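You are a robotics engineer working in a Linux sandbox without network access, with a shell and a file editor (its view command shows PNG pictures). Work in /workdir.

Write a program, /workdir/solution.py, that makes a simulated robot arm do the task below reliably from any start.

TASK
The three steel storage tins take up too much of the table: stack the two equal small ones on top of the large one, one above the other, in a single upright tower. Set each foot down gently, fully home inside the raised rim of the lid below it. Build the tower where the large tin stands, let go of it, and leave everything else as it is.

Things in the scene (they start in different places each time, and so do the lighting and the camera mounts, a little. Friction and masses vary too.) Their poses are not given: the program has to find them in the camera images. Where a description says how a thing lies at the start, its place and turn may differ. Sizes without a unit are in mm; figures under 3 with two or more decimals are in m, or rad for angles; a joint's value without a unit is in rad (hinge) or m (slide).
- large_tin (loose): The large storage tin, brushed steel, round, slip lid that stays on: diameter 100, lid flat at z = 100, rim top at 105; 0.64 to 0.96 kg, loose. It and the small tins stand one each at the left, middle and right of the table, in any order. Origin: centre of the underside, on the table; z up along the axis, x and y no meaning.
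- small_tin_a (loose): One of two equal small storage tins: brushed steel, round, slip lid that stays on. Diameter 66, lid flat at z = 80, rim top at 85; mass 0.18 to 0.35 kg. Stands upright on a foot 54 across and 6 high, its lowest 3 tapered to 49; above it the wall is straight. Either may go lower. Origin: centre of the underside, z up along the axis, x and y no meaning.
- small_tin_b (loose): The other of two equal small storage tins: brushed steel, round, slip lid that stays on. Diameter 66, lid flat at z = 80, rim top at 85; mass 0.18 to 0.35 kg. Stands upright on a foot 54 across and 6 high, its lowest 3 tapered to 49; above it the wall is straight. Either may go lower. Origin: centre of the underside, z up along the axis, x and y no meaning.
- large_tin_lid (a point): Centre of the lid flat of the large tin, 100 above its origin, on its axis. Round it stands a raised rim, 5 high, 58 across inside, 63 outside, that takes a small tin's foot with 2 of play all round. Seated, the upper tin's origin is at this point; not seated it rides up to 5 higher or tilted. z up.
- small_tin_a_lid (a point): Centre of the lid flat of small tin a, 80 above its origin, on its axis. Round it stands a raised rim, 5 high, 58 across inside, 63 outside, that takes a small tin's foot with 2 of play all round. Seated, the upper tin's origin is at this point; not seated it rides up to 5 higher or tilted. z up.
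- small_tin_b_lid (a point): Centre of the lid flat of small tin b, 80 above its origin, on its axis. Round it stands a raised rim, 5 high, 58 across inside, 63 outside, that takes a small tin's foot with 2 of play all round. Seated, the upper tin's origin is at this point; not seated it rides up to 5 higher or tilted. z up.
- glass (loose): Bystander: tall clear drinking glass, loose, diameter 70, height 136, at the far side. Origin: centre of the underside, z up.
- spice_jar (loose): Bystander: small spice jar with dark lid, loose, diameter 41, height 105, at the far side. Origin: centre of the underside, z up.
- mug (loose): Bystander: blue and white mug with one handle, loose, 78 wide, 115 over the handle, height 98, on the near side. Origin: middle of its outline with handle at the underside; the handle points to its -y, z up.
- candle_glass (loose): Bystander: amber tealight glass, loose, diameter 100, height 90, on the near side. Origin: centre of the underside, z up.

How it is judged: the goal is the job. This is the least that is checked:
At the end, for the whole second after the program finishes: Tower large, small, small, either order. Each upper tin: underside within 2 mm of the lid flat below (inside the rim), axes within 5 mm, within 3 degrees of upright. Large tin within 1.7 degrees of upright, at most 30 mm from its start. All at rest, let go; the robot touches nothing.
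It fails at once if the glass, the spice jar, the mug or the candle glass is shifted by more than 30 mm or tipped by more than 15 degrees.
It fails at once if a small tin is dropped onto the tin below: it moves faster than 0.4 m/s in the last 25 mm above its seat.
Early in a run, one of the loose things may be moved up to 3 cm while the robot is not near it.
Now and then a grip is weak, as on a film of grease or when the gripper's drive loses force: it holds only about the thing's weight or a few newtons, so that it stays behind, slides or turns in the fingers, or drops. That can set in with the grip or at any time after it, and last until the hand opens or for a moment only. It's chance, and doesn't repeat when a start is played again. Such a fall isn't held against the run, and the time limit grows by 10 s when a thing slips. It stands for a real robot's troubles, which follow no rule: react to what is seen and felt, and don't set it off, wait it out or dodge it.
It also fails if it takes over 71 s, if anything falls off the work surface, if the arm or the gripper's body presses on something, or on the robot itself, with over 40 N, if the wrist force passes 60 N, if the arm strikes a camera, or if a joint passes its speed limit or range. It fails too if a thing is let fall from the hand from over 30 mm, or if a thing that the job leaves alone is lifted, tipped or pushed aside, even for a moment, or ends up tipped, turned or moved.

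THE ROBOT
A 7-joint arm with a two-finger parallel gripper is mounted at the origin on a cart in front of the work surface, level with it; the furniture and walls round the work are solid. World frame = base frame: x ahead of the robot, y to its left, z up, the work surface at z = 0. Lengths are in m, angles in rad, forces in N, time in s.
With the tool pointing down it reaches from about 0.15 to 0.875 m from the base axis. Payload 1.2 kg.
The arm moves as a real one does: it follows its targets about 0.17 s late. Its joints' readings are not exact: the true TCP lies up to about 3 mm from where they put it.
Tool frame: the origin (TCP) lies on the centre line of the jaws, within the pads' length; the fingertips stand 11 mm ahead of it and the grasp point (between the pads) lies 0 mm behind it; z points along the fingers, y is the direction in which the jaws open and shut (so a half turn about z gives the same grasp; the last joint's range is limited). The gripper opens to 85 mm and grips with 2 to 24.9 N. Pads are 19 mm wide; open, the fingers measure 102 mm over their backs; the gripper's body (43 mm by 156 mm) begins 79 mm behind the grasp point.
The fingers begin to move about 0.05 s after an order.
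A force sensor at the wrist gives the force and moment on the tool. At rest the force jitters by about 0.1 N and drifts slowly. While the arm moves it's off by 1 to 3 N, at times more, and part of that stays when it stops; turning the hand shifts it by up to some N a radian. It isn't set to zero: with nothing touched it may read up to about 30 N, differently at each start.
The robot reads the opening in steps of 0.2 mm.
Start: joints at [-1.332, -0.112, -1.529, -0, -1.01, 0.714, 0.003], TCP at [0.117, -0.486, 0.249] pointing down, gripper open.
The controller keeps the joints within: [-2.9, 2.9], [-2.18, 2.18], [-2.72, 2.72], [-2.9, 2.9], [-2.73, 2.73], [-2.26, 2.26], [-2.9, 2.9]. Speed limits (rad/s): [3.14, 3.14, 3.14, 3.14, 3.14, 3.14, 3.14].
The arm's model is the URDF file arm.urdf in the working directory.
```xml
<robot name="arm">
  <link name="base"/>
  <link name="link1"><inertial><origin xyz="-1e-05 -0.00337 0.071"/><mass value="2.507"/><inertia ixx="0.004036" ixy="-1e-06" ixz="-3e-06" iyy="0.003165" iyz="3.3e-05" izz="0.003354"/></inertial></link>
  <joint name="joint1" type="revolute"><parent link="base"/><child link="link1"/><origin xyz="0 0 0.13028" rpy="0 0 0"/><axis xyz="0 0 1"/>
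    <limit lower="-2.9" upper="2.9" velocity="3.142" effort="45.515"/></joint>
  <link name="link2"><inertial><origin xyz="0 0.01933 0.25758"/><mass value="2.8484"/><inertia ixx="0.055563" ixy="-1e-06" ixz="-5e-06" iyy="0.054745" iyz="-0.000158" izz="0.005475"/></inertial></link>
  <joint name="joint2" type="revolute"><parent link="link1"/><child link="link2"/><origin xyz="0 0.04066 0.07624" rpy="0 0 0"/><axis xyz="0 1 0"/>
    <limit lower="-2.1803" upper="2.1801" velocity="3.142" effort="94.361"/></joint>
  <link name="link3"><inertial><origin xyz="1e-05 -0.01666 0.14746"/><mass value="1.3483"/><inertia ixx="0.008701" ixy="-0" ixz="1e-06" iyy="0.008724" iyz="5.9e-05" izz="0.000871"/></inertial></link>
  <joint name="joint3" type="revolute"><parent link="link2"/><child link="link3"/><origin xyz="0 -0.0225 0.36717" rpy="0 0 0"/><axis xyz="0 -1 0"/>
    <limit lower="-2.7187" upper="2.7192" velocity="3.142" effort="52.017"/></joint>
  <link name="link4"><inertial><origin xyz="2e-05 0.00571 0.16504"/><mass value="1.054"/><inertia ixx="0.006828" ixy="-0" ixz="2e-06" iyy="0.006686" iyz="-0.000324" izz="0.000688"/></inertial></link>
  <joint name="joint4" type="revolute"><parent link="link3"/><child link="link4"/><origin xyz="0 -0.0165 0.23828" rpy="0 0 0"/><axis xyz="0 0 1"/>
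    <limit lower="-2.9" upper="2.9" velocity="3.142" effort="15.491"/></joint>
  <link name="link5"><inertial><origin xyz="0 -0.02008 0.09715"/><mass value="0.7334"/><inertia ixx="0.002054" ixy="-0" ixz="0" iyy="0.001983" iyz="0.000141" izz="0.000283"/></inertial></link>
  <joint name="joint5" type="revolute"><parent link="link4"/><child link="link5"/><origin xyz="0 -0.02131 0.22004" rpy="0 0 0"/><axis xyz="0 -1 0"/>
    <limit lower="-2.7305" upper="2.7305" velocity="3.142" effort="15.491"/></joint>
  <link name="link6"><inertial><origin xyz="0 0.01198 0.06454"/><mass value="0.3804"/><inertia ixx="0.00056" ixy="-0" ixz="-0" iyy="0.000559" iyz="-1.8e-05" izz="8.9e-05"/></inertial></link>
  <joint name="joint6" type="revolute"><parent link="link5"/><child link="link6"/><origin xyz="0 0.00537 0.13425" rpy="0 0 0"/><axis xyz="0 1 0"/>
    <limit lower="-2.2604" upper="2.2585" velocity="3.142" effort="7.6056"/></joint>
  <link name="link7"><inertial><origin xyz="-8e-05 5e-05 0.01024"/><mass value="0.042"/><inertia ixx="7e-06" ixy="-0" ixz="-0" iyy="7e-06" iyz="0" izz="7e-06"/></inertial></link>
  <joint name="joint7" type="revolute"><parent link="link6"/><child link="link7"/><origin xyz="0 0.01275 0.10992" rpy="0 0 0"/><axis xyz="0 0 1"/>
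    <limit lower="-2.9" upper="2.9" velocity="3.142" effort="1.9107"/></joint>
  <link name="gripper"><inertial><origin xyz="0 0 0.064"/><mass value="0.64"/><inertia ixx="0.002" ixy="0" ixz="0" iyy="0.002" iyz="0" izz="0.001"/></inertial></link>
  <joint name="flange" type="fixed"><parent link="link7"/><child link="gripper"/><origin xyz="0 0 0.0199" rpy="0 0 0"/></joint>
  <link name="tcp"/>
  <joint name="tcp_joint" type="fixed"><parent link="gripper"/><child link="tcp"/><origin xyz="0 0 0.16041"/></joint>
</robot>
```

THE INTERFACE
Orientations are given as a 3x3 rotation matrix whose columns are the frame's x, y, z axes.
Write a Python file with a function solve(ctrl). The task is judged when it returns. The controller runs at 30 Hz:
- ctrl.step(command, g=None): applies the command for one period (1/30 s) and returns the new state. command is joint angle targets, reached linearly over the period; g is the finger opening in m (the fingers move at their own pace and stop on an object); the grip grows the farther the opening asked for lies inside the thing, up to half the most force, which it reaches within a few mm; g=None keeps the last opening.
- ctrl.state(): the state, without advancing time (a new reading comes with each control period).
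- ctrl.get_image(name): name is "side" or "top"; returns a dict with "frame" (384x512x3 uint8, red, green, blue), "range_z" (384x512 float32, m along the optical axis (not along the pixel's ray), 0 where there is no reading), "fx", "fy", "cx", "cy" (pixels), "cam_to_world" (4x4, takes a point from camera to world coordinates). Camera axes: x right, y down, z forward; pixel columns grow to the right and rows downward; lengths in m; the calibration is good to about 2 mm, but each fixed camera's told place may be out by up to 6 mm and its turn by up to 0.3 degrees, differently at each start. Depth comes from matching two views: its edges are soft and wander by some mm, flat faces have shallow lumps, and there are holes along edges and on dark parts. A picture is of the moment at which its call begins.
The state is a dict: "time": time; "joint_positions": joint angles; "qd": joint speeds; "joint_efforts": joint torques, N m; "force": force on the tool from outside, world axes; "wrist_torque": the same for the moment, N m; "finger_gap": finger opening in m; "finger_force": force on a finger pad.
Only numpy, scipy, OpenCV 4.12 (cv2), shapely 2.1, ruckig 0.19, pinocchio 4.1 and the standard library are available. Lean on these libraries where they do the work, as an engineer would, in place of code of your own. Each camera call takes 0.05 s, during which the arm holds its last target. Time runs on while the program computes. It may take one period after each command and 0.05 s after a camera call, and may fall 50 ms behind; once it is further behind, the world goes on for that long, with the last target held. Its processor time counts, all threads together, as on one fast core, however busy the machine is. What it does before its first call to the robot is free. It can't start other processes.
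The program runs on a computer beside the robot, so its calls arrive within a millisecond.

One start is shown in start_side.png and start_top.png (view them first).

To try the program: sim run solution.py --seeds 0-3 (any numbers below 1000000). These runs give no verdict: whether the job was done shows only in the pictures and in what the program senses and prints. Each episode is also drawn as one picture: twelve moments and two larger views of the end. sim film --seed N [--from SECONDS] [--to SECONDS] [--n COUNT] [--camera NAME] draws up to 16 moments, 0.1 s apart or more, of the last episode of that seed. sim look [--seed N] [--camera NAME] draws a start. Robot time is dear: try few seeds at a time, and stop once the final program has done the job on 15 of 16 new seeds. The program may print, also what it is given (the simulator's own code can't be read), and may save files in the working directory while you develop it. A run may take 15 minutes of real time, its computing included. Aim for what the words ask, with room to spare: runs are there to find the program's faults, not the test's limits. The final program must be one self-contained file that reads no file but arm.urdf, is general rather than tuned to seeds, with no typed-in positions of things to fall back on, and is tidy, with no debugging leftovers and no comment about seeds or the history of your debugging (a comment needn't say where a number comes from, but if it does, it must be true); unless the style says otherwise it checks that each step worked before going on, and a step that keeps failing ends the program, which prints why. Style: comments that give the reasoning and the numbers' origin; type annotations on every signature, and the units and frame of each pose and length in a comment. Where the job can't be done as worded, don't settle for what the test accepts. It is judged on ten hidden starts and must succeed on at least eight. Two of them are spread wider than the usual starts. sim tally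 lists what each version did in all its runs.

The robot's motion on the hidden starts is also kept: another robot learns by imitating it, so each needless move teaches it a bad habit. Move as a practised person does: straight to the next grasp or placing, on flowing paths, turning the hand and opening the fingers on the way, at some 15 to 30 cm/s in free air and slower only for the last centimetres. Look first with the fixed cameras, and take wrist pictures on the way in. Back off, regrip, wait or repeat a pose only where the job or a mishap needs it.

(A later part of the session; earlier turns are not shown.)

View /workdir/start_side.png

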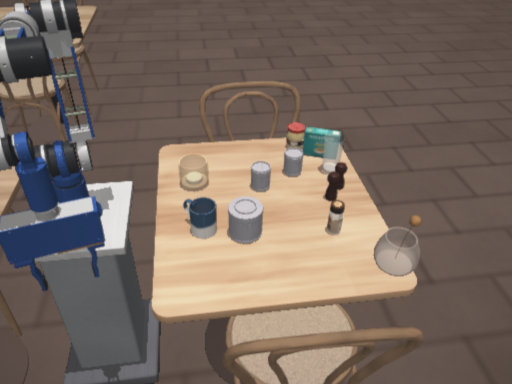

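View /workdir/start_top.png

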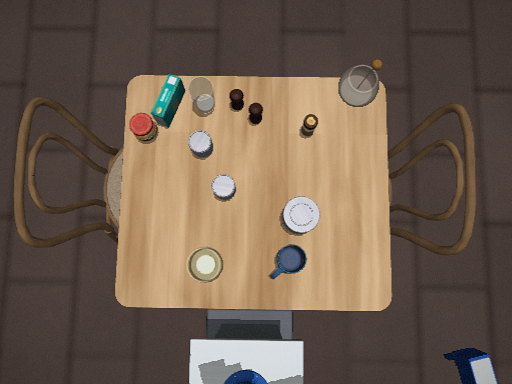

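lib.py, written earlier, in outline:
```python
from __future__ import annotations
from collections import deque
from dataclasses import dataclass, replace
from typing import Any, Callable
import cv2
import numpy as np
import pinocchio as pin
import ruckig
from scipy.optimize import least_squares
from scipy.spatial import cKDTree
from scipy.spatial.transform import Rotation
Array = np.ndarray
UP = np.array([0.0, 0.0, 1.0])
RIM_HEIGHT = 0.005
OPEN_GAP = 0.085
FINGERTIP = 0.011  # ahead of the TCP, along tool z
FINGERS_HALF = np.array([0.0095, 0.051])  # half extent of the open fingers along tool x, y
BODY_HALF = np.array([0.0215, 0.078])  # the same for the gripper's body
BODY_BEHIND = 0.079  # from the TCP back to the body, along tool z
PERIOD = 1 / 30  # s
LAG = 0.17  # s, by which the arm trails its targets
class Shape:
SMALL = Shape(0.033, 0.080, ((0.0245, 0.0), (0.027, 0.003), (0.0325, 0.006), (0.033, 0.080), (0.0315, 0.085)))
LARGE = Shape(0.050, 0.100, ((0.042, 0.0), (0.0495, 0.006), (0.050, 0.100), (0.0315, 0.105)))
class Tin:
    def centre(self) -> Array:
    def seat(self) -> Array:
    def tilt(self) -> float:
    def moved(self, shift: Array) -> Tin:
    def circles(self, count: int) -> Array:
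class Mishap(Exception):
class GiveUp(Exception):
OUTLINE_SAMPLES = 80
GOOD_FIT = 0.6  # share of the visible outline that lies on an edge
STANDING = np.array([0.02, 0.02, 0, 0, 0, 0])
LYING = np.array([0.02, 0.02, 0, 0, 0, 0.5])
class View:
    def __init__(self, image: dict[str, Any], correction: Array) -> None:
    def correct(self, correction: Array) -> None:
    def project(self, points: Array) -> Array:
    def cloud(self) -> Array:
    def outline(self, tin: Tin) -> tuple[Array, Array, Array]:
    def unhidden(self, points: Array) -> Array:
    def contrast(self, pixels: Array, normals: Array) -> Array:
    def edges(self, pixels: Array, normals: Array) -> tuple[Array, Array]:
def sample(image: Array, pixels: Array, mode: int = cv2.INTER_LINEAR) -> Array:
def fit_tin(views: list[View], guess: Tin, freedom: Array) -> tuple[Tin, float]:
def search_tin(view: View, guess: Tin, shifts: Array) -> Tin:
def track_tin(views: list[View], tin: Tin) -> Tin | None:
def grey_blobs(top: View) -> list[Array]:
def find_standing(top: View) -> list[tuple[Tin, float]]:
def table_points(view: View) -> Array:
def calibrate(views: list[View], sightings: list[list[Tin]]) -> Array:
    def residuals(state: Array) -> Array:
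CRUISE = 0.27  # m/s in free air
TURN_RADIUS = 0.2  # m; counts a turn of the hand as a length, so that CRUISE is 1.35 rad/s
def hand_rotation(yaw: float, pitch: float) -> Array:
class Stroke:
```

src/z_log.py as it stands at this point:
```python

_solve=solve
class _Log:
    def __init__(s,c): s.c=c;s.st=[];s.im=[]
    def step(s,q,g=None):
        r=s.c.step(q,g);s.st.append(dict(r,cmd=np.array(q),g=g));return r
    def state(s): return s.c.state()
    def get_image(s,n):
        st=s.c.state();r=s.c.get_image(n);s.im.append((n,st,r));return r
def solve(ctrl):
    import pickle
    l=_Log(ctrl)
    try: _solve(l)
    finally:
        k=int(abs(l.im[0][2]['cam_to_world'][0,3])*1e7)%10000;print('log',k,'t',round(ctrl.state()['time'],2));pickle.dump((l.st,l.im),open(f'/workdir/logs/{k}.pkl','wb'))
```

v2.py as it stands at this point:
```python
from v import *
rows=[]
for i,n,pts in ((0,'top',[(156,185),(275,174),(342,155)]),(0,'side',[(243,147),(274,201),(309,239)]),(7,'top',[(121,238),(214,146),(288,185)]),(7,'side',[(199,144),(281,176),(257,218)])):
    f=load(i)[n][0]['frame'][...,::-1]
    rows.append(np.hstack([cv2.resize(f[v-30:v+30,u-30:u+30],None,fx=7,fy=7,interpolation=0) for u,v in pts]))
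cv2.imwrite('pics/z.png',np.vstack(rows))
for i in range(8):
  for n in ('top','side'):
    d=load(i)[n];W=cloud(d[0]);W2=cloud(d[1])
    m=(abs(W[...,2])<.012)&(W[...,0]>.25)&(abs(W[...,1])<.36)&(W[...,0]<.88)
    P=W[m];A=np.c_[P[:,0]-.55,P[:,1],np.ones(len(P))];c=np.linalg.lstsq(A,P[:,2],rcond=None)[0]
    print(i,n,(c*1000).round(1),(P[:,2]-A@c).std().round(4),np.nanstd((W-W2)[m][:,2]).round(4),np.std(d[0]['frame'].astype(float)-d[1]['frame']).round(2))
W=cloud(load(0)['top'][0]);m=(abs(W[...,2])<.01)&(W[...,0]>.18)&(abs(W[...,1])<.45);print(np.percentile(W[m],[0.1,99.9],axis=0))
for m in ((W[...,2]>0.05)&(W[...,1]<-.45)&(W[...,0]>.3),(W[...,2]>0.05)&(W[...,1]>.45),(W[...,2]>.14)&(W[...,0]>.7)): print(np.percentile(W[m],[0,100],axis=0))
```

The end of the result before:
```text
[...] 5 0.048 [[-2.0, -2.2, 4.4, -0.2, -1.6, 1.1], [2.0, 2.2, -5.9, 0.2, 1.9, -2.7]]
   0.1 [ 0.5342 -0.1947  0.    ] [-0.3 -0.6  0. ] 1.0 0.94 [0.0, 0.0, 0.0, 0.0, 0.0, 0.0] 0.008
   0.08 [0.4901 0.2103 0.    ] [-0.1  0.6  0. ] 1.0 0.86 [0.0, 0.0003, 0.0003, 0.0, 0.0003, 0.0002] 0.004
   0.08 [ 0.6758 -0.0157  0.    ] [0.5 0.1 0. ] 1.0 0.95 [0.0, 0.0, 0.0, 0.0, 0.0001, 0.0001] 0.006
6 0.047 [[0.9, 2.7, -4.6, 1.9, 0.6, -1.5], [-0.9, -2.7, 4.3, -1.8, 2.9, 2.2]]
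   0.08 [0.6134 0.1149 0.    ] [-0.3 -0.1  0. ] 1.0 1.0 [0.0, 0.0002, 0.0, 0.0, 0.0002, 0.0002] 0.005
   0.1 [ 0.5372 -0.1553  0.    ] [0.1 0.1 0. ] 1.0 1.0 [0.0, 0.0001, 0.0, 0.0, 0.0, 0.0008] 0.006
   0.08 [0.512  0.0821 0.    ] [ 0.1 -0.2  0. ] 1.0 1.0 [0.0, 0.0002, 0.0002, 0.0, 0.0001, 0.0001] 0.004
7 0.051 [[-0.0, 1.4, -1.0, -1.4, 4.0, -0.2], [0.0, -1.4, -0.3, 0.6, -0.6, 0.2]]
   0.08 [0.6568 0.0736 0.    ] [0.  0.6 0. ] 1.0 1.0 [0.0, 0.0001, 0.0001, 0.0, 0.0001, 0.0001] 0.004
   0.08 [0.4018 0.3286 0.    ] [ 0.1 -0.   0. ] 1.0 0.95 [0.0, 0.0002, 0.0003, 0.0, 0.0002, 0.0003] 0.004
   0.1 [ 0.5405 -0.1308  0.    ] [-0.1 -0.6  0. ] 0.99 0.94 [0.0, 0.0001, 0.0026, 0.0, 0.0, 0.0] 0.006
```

```bash
cd /workdir; cat src/[abc]_*.py src/x_test.py src/z_log.py > exp.py; sim run exp.py --seeds 6; ls pics logs
```

```text
seed 6: ran (27.23 s)
  peaks (forces smoothed over 0.04 s; joint_speed as a share of its limit): {'wrist_N': 9.89, 'joint_speed': 0.26}
  printed:
    [Tin(shape=Shape(radius=0.033, lid=0.08, profile=((0.0245, 0.0), (0.027, 0.003), (0.0325, 0.006), (0.033, 0.08), (0.0315, 0.085))), base=array([0.61343033, 0.11557707, 0.        ]), axis=array([0., 0., 1.])), Tin(shape=Shape(radius=0.05, lid=0.1, profile=((0.042, 0.0), (0.0495, 0.006), (0.05, 0.1), (0.0315, 0.105))), base=array([ 0.53725652, -0.15474943,  0.        ]), axis=array([0., 0., 1.])), Tin(shape=Shape(radius=0.033, lid=0.08, profile=((0.0245, 0.0), (0.027, 0.003), (0.0325, 0.006), (0.033, 0.08), (0.0315, 0.085))), base=array([0.51197996, 0.08275558, 0.        ]), axis=array([0., 0., 1.]))] 0.1
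    [0, 0] 8.63 [ 0.0011 -0.0005 -0.0142] [ 0.      0.     -0.0182] [-0.56  0.15  9.23 -0.03  0.04  0.02]
    [0.004, 0] 11.08 [ 0.0036 -0.0003 -0.0141] [ 0.004   0.     -0.0175] [-3.28  0.92  9.97  0.11  0.51 -0.01]
    [-0.004, 0] 13.5 [-0.0012 -0.0006 -0.014 ] [-0.004   0.     -0.0155] [0.22 0.02 3.46 0.02 0.05 0.01]
    [0.009, 0] 15.92 [ 0.0098  0.0004 -0.0093] [ 0.009   0.     -0.0142] [-2.080e+00  9.600e-01  1.131e+01  9.000e-02  4.200e-01  1.000e-02]
    [0, 0.004] 18.3 [ 0.0004  0.0034 -0.0095] [ 0.      0.004  -0.0148] [-2.39  0.93 11.29  0.13  0.33  0.  ]
    [0, -0.004] 20.62 [ 0.0006 -0.0039 -0.0094] [ 0.     -0.004  -0.0142] [-3.03  1.31 11.68  0.09  0.42 -0.03]
    [0, 0.009] 23.03 [-0.0001  0.0078 -0.0095] [ 0.      0.009  -0.0148] [-2.680e+00  6.800e-01  1.072e+01  1.900e-01  3.700e-01  1.000e-02]
    [0, -0.009] 25.45 [ 0.0002 -0.0098 -0.0094] [ 0.     -0.009  -0.0142] [-2.500e+00  1.410e+00  1.212e+01  8.000e-02  4.500e-01 -1.000e-02]
    log 8769 t 25.93
seed 6 drawn, picture: /workdir/pics/film_9_6.png
1 run
logs:
8769.pkl

pics:
film_9_6.png
side.png
top.png
z.png
```

```bash
cd /workdir; python3 -c "import matplotlib" ; cat > pl.py <<'E'
import sys,pickle,numpy as np,cv2,pinocchio as pin
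m=pin.buildModelFromUrdf('arm.urdf');d=m.createData();f=m.getFrameId('tcp')
def fk(q): pin.framesForwardKinematics(m,d,np.array(q));return d.oMf[f].copy()
def load(k): return pickle.load(open(f'logs/{k}.pkl','rb'))
def panel(t,Y,name,W=1700,H=210):
    I=np.full((H,W,3),255,'u1');Y=np.array(Y).reshape(len(t),-1);lo,hi=Y.min(),Y.max()+1e-9
    X=60+(t-t[0])/(t[-1]-t[0])*(W-70);fy=lambda y:H-12-(y-lo)/(hi-lo)*(H-24)
    for y in np.linspace(lo,hi,5): cv2.line(I,(60,int(fy(y))),(W,int(fy(y))),(225,)*3);cv2.putText(I,f'{y:.3g}',(0,int(fy(y))+4),0,.42,(0,0,0))
    for s in range(int(t[0])+1,int(t[-1])+1): x=int(np.interp(s,t,X));cv2.line(I,(x,0),(x,H),(225,)*3);cv2.putText(I,str(s),(x,H-2),0,.4,(0,0,0))
    for y,c in zip(Y.T,[(0,0,220),(0,160,0),(220,0,0)]): cv2.polylines(I,[np.c_[X,fy(y)].astype('i4')],False,c,1,16)
    cv2.putText(I,name,(70,16),0,.55,(0,0,0));return I
if __name__=='__main__':
    st,im=load(sys.argv[1]);a,b=map(float,sys.argv[2:4]) if len(sys.argv)>2 else (0,99)
    st=[s for s in st if a<=s['time']<=b];g=lambda k:np.array([s[k] for s in st]);t=g('time')
    P=np.array([fk(q).translation for q in g('joint_positions')])*1e3;C=np.array([fk(q).translation for q in g('cmd')])*1e3
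    cv2.imwrite('pics/p.png',np.vstack([panel(t,P[:,2],'z'),panel(t,np.linalg.norm(np.gradient(P,t,axis=0),axis=1),'speed'),panel(t,np.clip(P-C,-6,6),'tcp-cmd'),panel(t,g('force')-g('force')[0],'F'),panel(t,g('wrist_torque')-g('wrist_torque')[0],'M'),panel(t,g('finger_force'),'ff'),panel(t,np.clip(g('finger_gap')*1e3,60,70),'gap')]))
E
python3 pl.py 8769 0 21
cat > e3.py <<'E'
from lib import *
import pl
st,im=pl.load(8769)
top,side=[View(im[k][2],np.zeros(6)) for k in (0,1)]
calibrate([top,side],[]);tins=[t for t,s in find_standing(top)];cor=calibrate([top,side],[[t,track_tin([side],t)] for t in tins]);L=[t for t in tins if t.shape is LARGE][0]
T=[]
for n,s,r in im[2:]:
    v=View(r,cor[int(n=='side')]);M=pl.fk(s['joint_positions']);p=M.translation
    g=Tin(SMALL,p-.055*UP,UP);t,sup=fit_tin([v],g,STANDING);t2,s2=fit_tin([v],t,np.array([.02,.02,0,.1,.1,0]));l,ls=fit_tin([v],L,STANDING)
    print(n,round(s['time'],1),((t.base-g.base)*1e3).round(1),round(sup,2),'rel',((t.base-l.base)*1e3).round(1),'L',(l.base*1e3).round(1),round(ls,2),t2.axis.round(3),round(s2,2),(-M.rotation[:2,2]).round(3))
    c=v.project(g.base).astype(int)-40;I=cv2.resize(r['frame'][c[1]:c[1]+80,c[0]:c[0]+80,::-1],None,fx=5,fy=5,interpolation=0)
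    for q in v.outline(t)[1]: cv2.circle(I,tuple(((q-c+.5)*5).astype(int)),1,(0,255,0),-1)
    T.append(I)
cv2.imwrite('pics/z.png',np.vstack([np.hstack(T[k:k+4]) for k in(0,4,8)]))
E
python3 e3.py
```

View /workdir/pics/p.png

View /workdir/pics/z.png

```text
side 4.6 [-3.  -0.9  0. ] 0.72 rel [ 74.2 269.6   0.7] L [ 537.2 -155.     0. ] 0.99 [-0.005 -0.034  0.999] 0.72 [-0.003 -0.   ]
top 4.7 [-2.8  0.7  0. ] 0.6 rel [ 74.3 270.9   0.7] L [ 537.3 -154.7    0. ] 1.0 [ 0.01  -0.018  1.   ] 0.58 [-0.003 -0.   ]
side 6.8 [-3.7  0.8  0. ] 0.51 rel [ -3.3   2.  115.9] L [ 537.1 -155.8    0. ] 0.99 [-0.015 -0.017  1.   ] 0.53 [-0.002 -0.001]
top 6.9 [0.8 8.6 0. ] 0.17 rel [  2.    6.5 115.7] L [ 536.2 -152.6    0. ] 0.12 [-0.003  0.005  1.   ] 0.19 [-0.001 -0.   ]
side 8.6 [-2.6 -0.   0. ] 0.33 rel [ -1.3   0.4 100.8] L [ 537.  -155.7    0. ] 0.99 [-0.005 -0.009  1.   ] 0.34 [-0.003  0.001]
side 11.1 [-3.2  0.3  0. ] 0.38 rel [  2.2   0.6 100.9] L [ 535.4 -155.3    0. ] 0.99 [-0.    -0.021  1.   ] 0.38 [ 0.001 -0.   ]
side 13.5 [-3.2 -0.3  0. ] 0.41 rel [ -2.5  -0.5 101. ] L [ 535.4 -155.2    0. ] 1.0 [-0.015 -0.006  1.   ] 0.38 [-0.009  0.002]
side 15.9 [-3.6  0.7  0. ] 0.43 rel [ 15.8  -0.6 105.7] L [ 527.7 -153.1    0. ] 0.97 [ 0.007 -0.02   1.   ] 0.43 [-0.002  0.001]
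side 18.3 [-3.8  0.9  0. ] 0.39 rel [  6.3   2.8 105.5] L [ 527.5 -153.3    0. ] 0.97 [-0.019 -0.001  1.   ] 0.44 [-0.003  0.001]
side 20.6 [-3.4  0.4  0. ] 0.39 rel [  6.8  -5.2 105.6] L [ 527.6 -153.1    0. ] 0.96 [-0.006 -0.017  1.   ] 0.39 [-0.001  0.   ]
side 23.0 [-3.3  1.1  0. ] 0.42 rel [  6.3   7.5 105.5] L [ 527.5 -153.3    0. ] 0.99 [-0.002 -0.02   1.   ] 0.39 [-0.002  0.001]
side 25.4 [-3.1  0.2  0. ] 0.39 rel [  6.8 -11.2 105.6] L [ 527.6 -153.2    0. ] 0.96 [-0.014 -0.019  1.   ] 0.37 [-0.001  0.001]
Traceback (most recent call last):
  File "<string>", line 1, in <module>
    import matplotlib
ModuleNotFoundError: No module named 'matplotlib'
```

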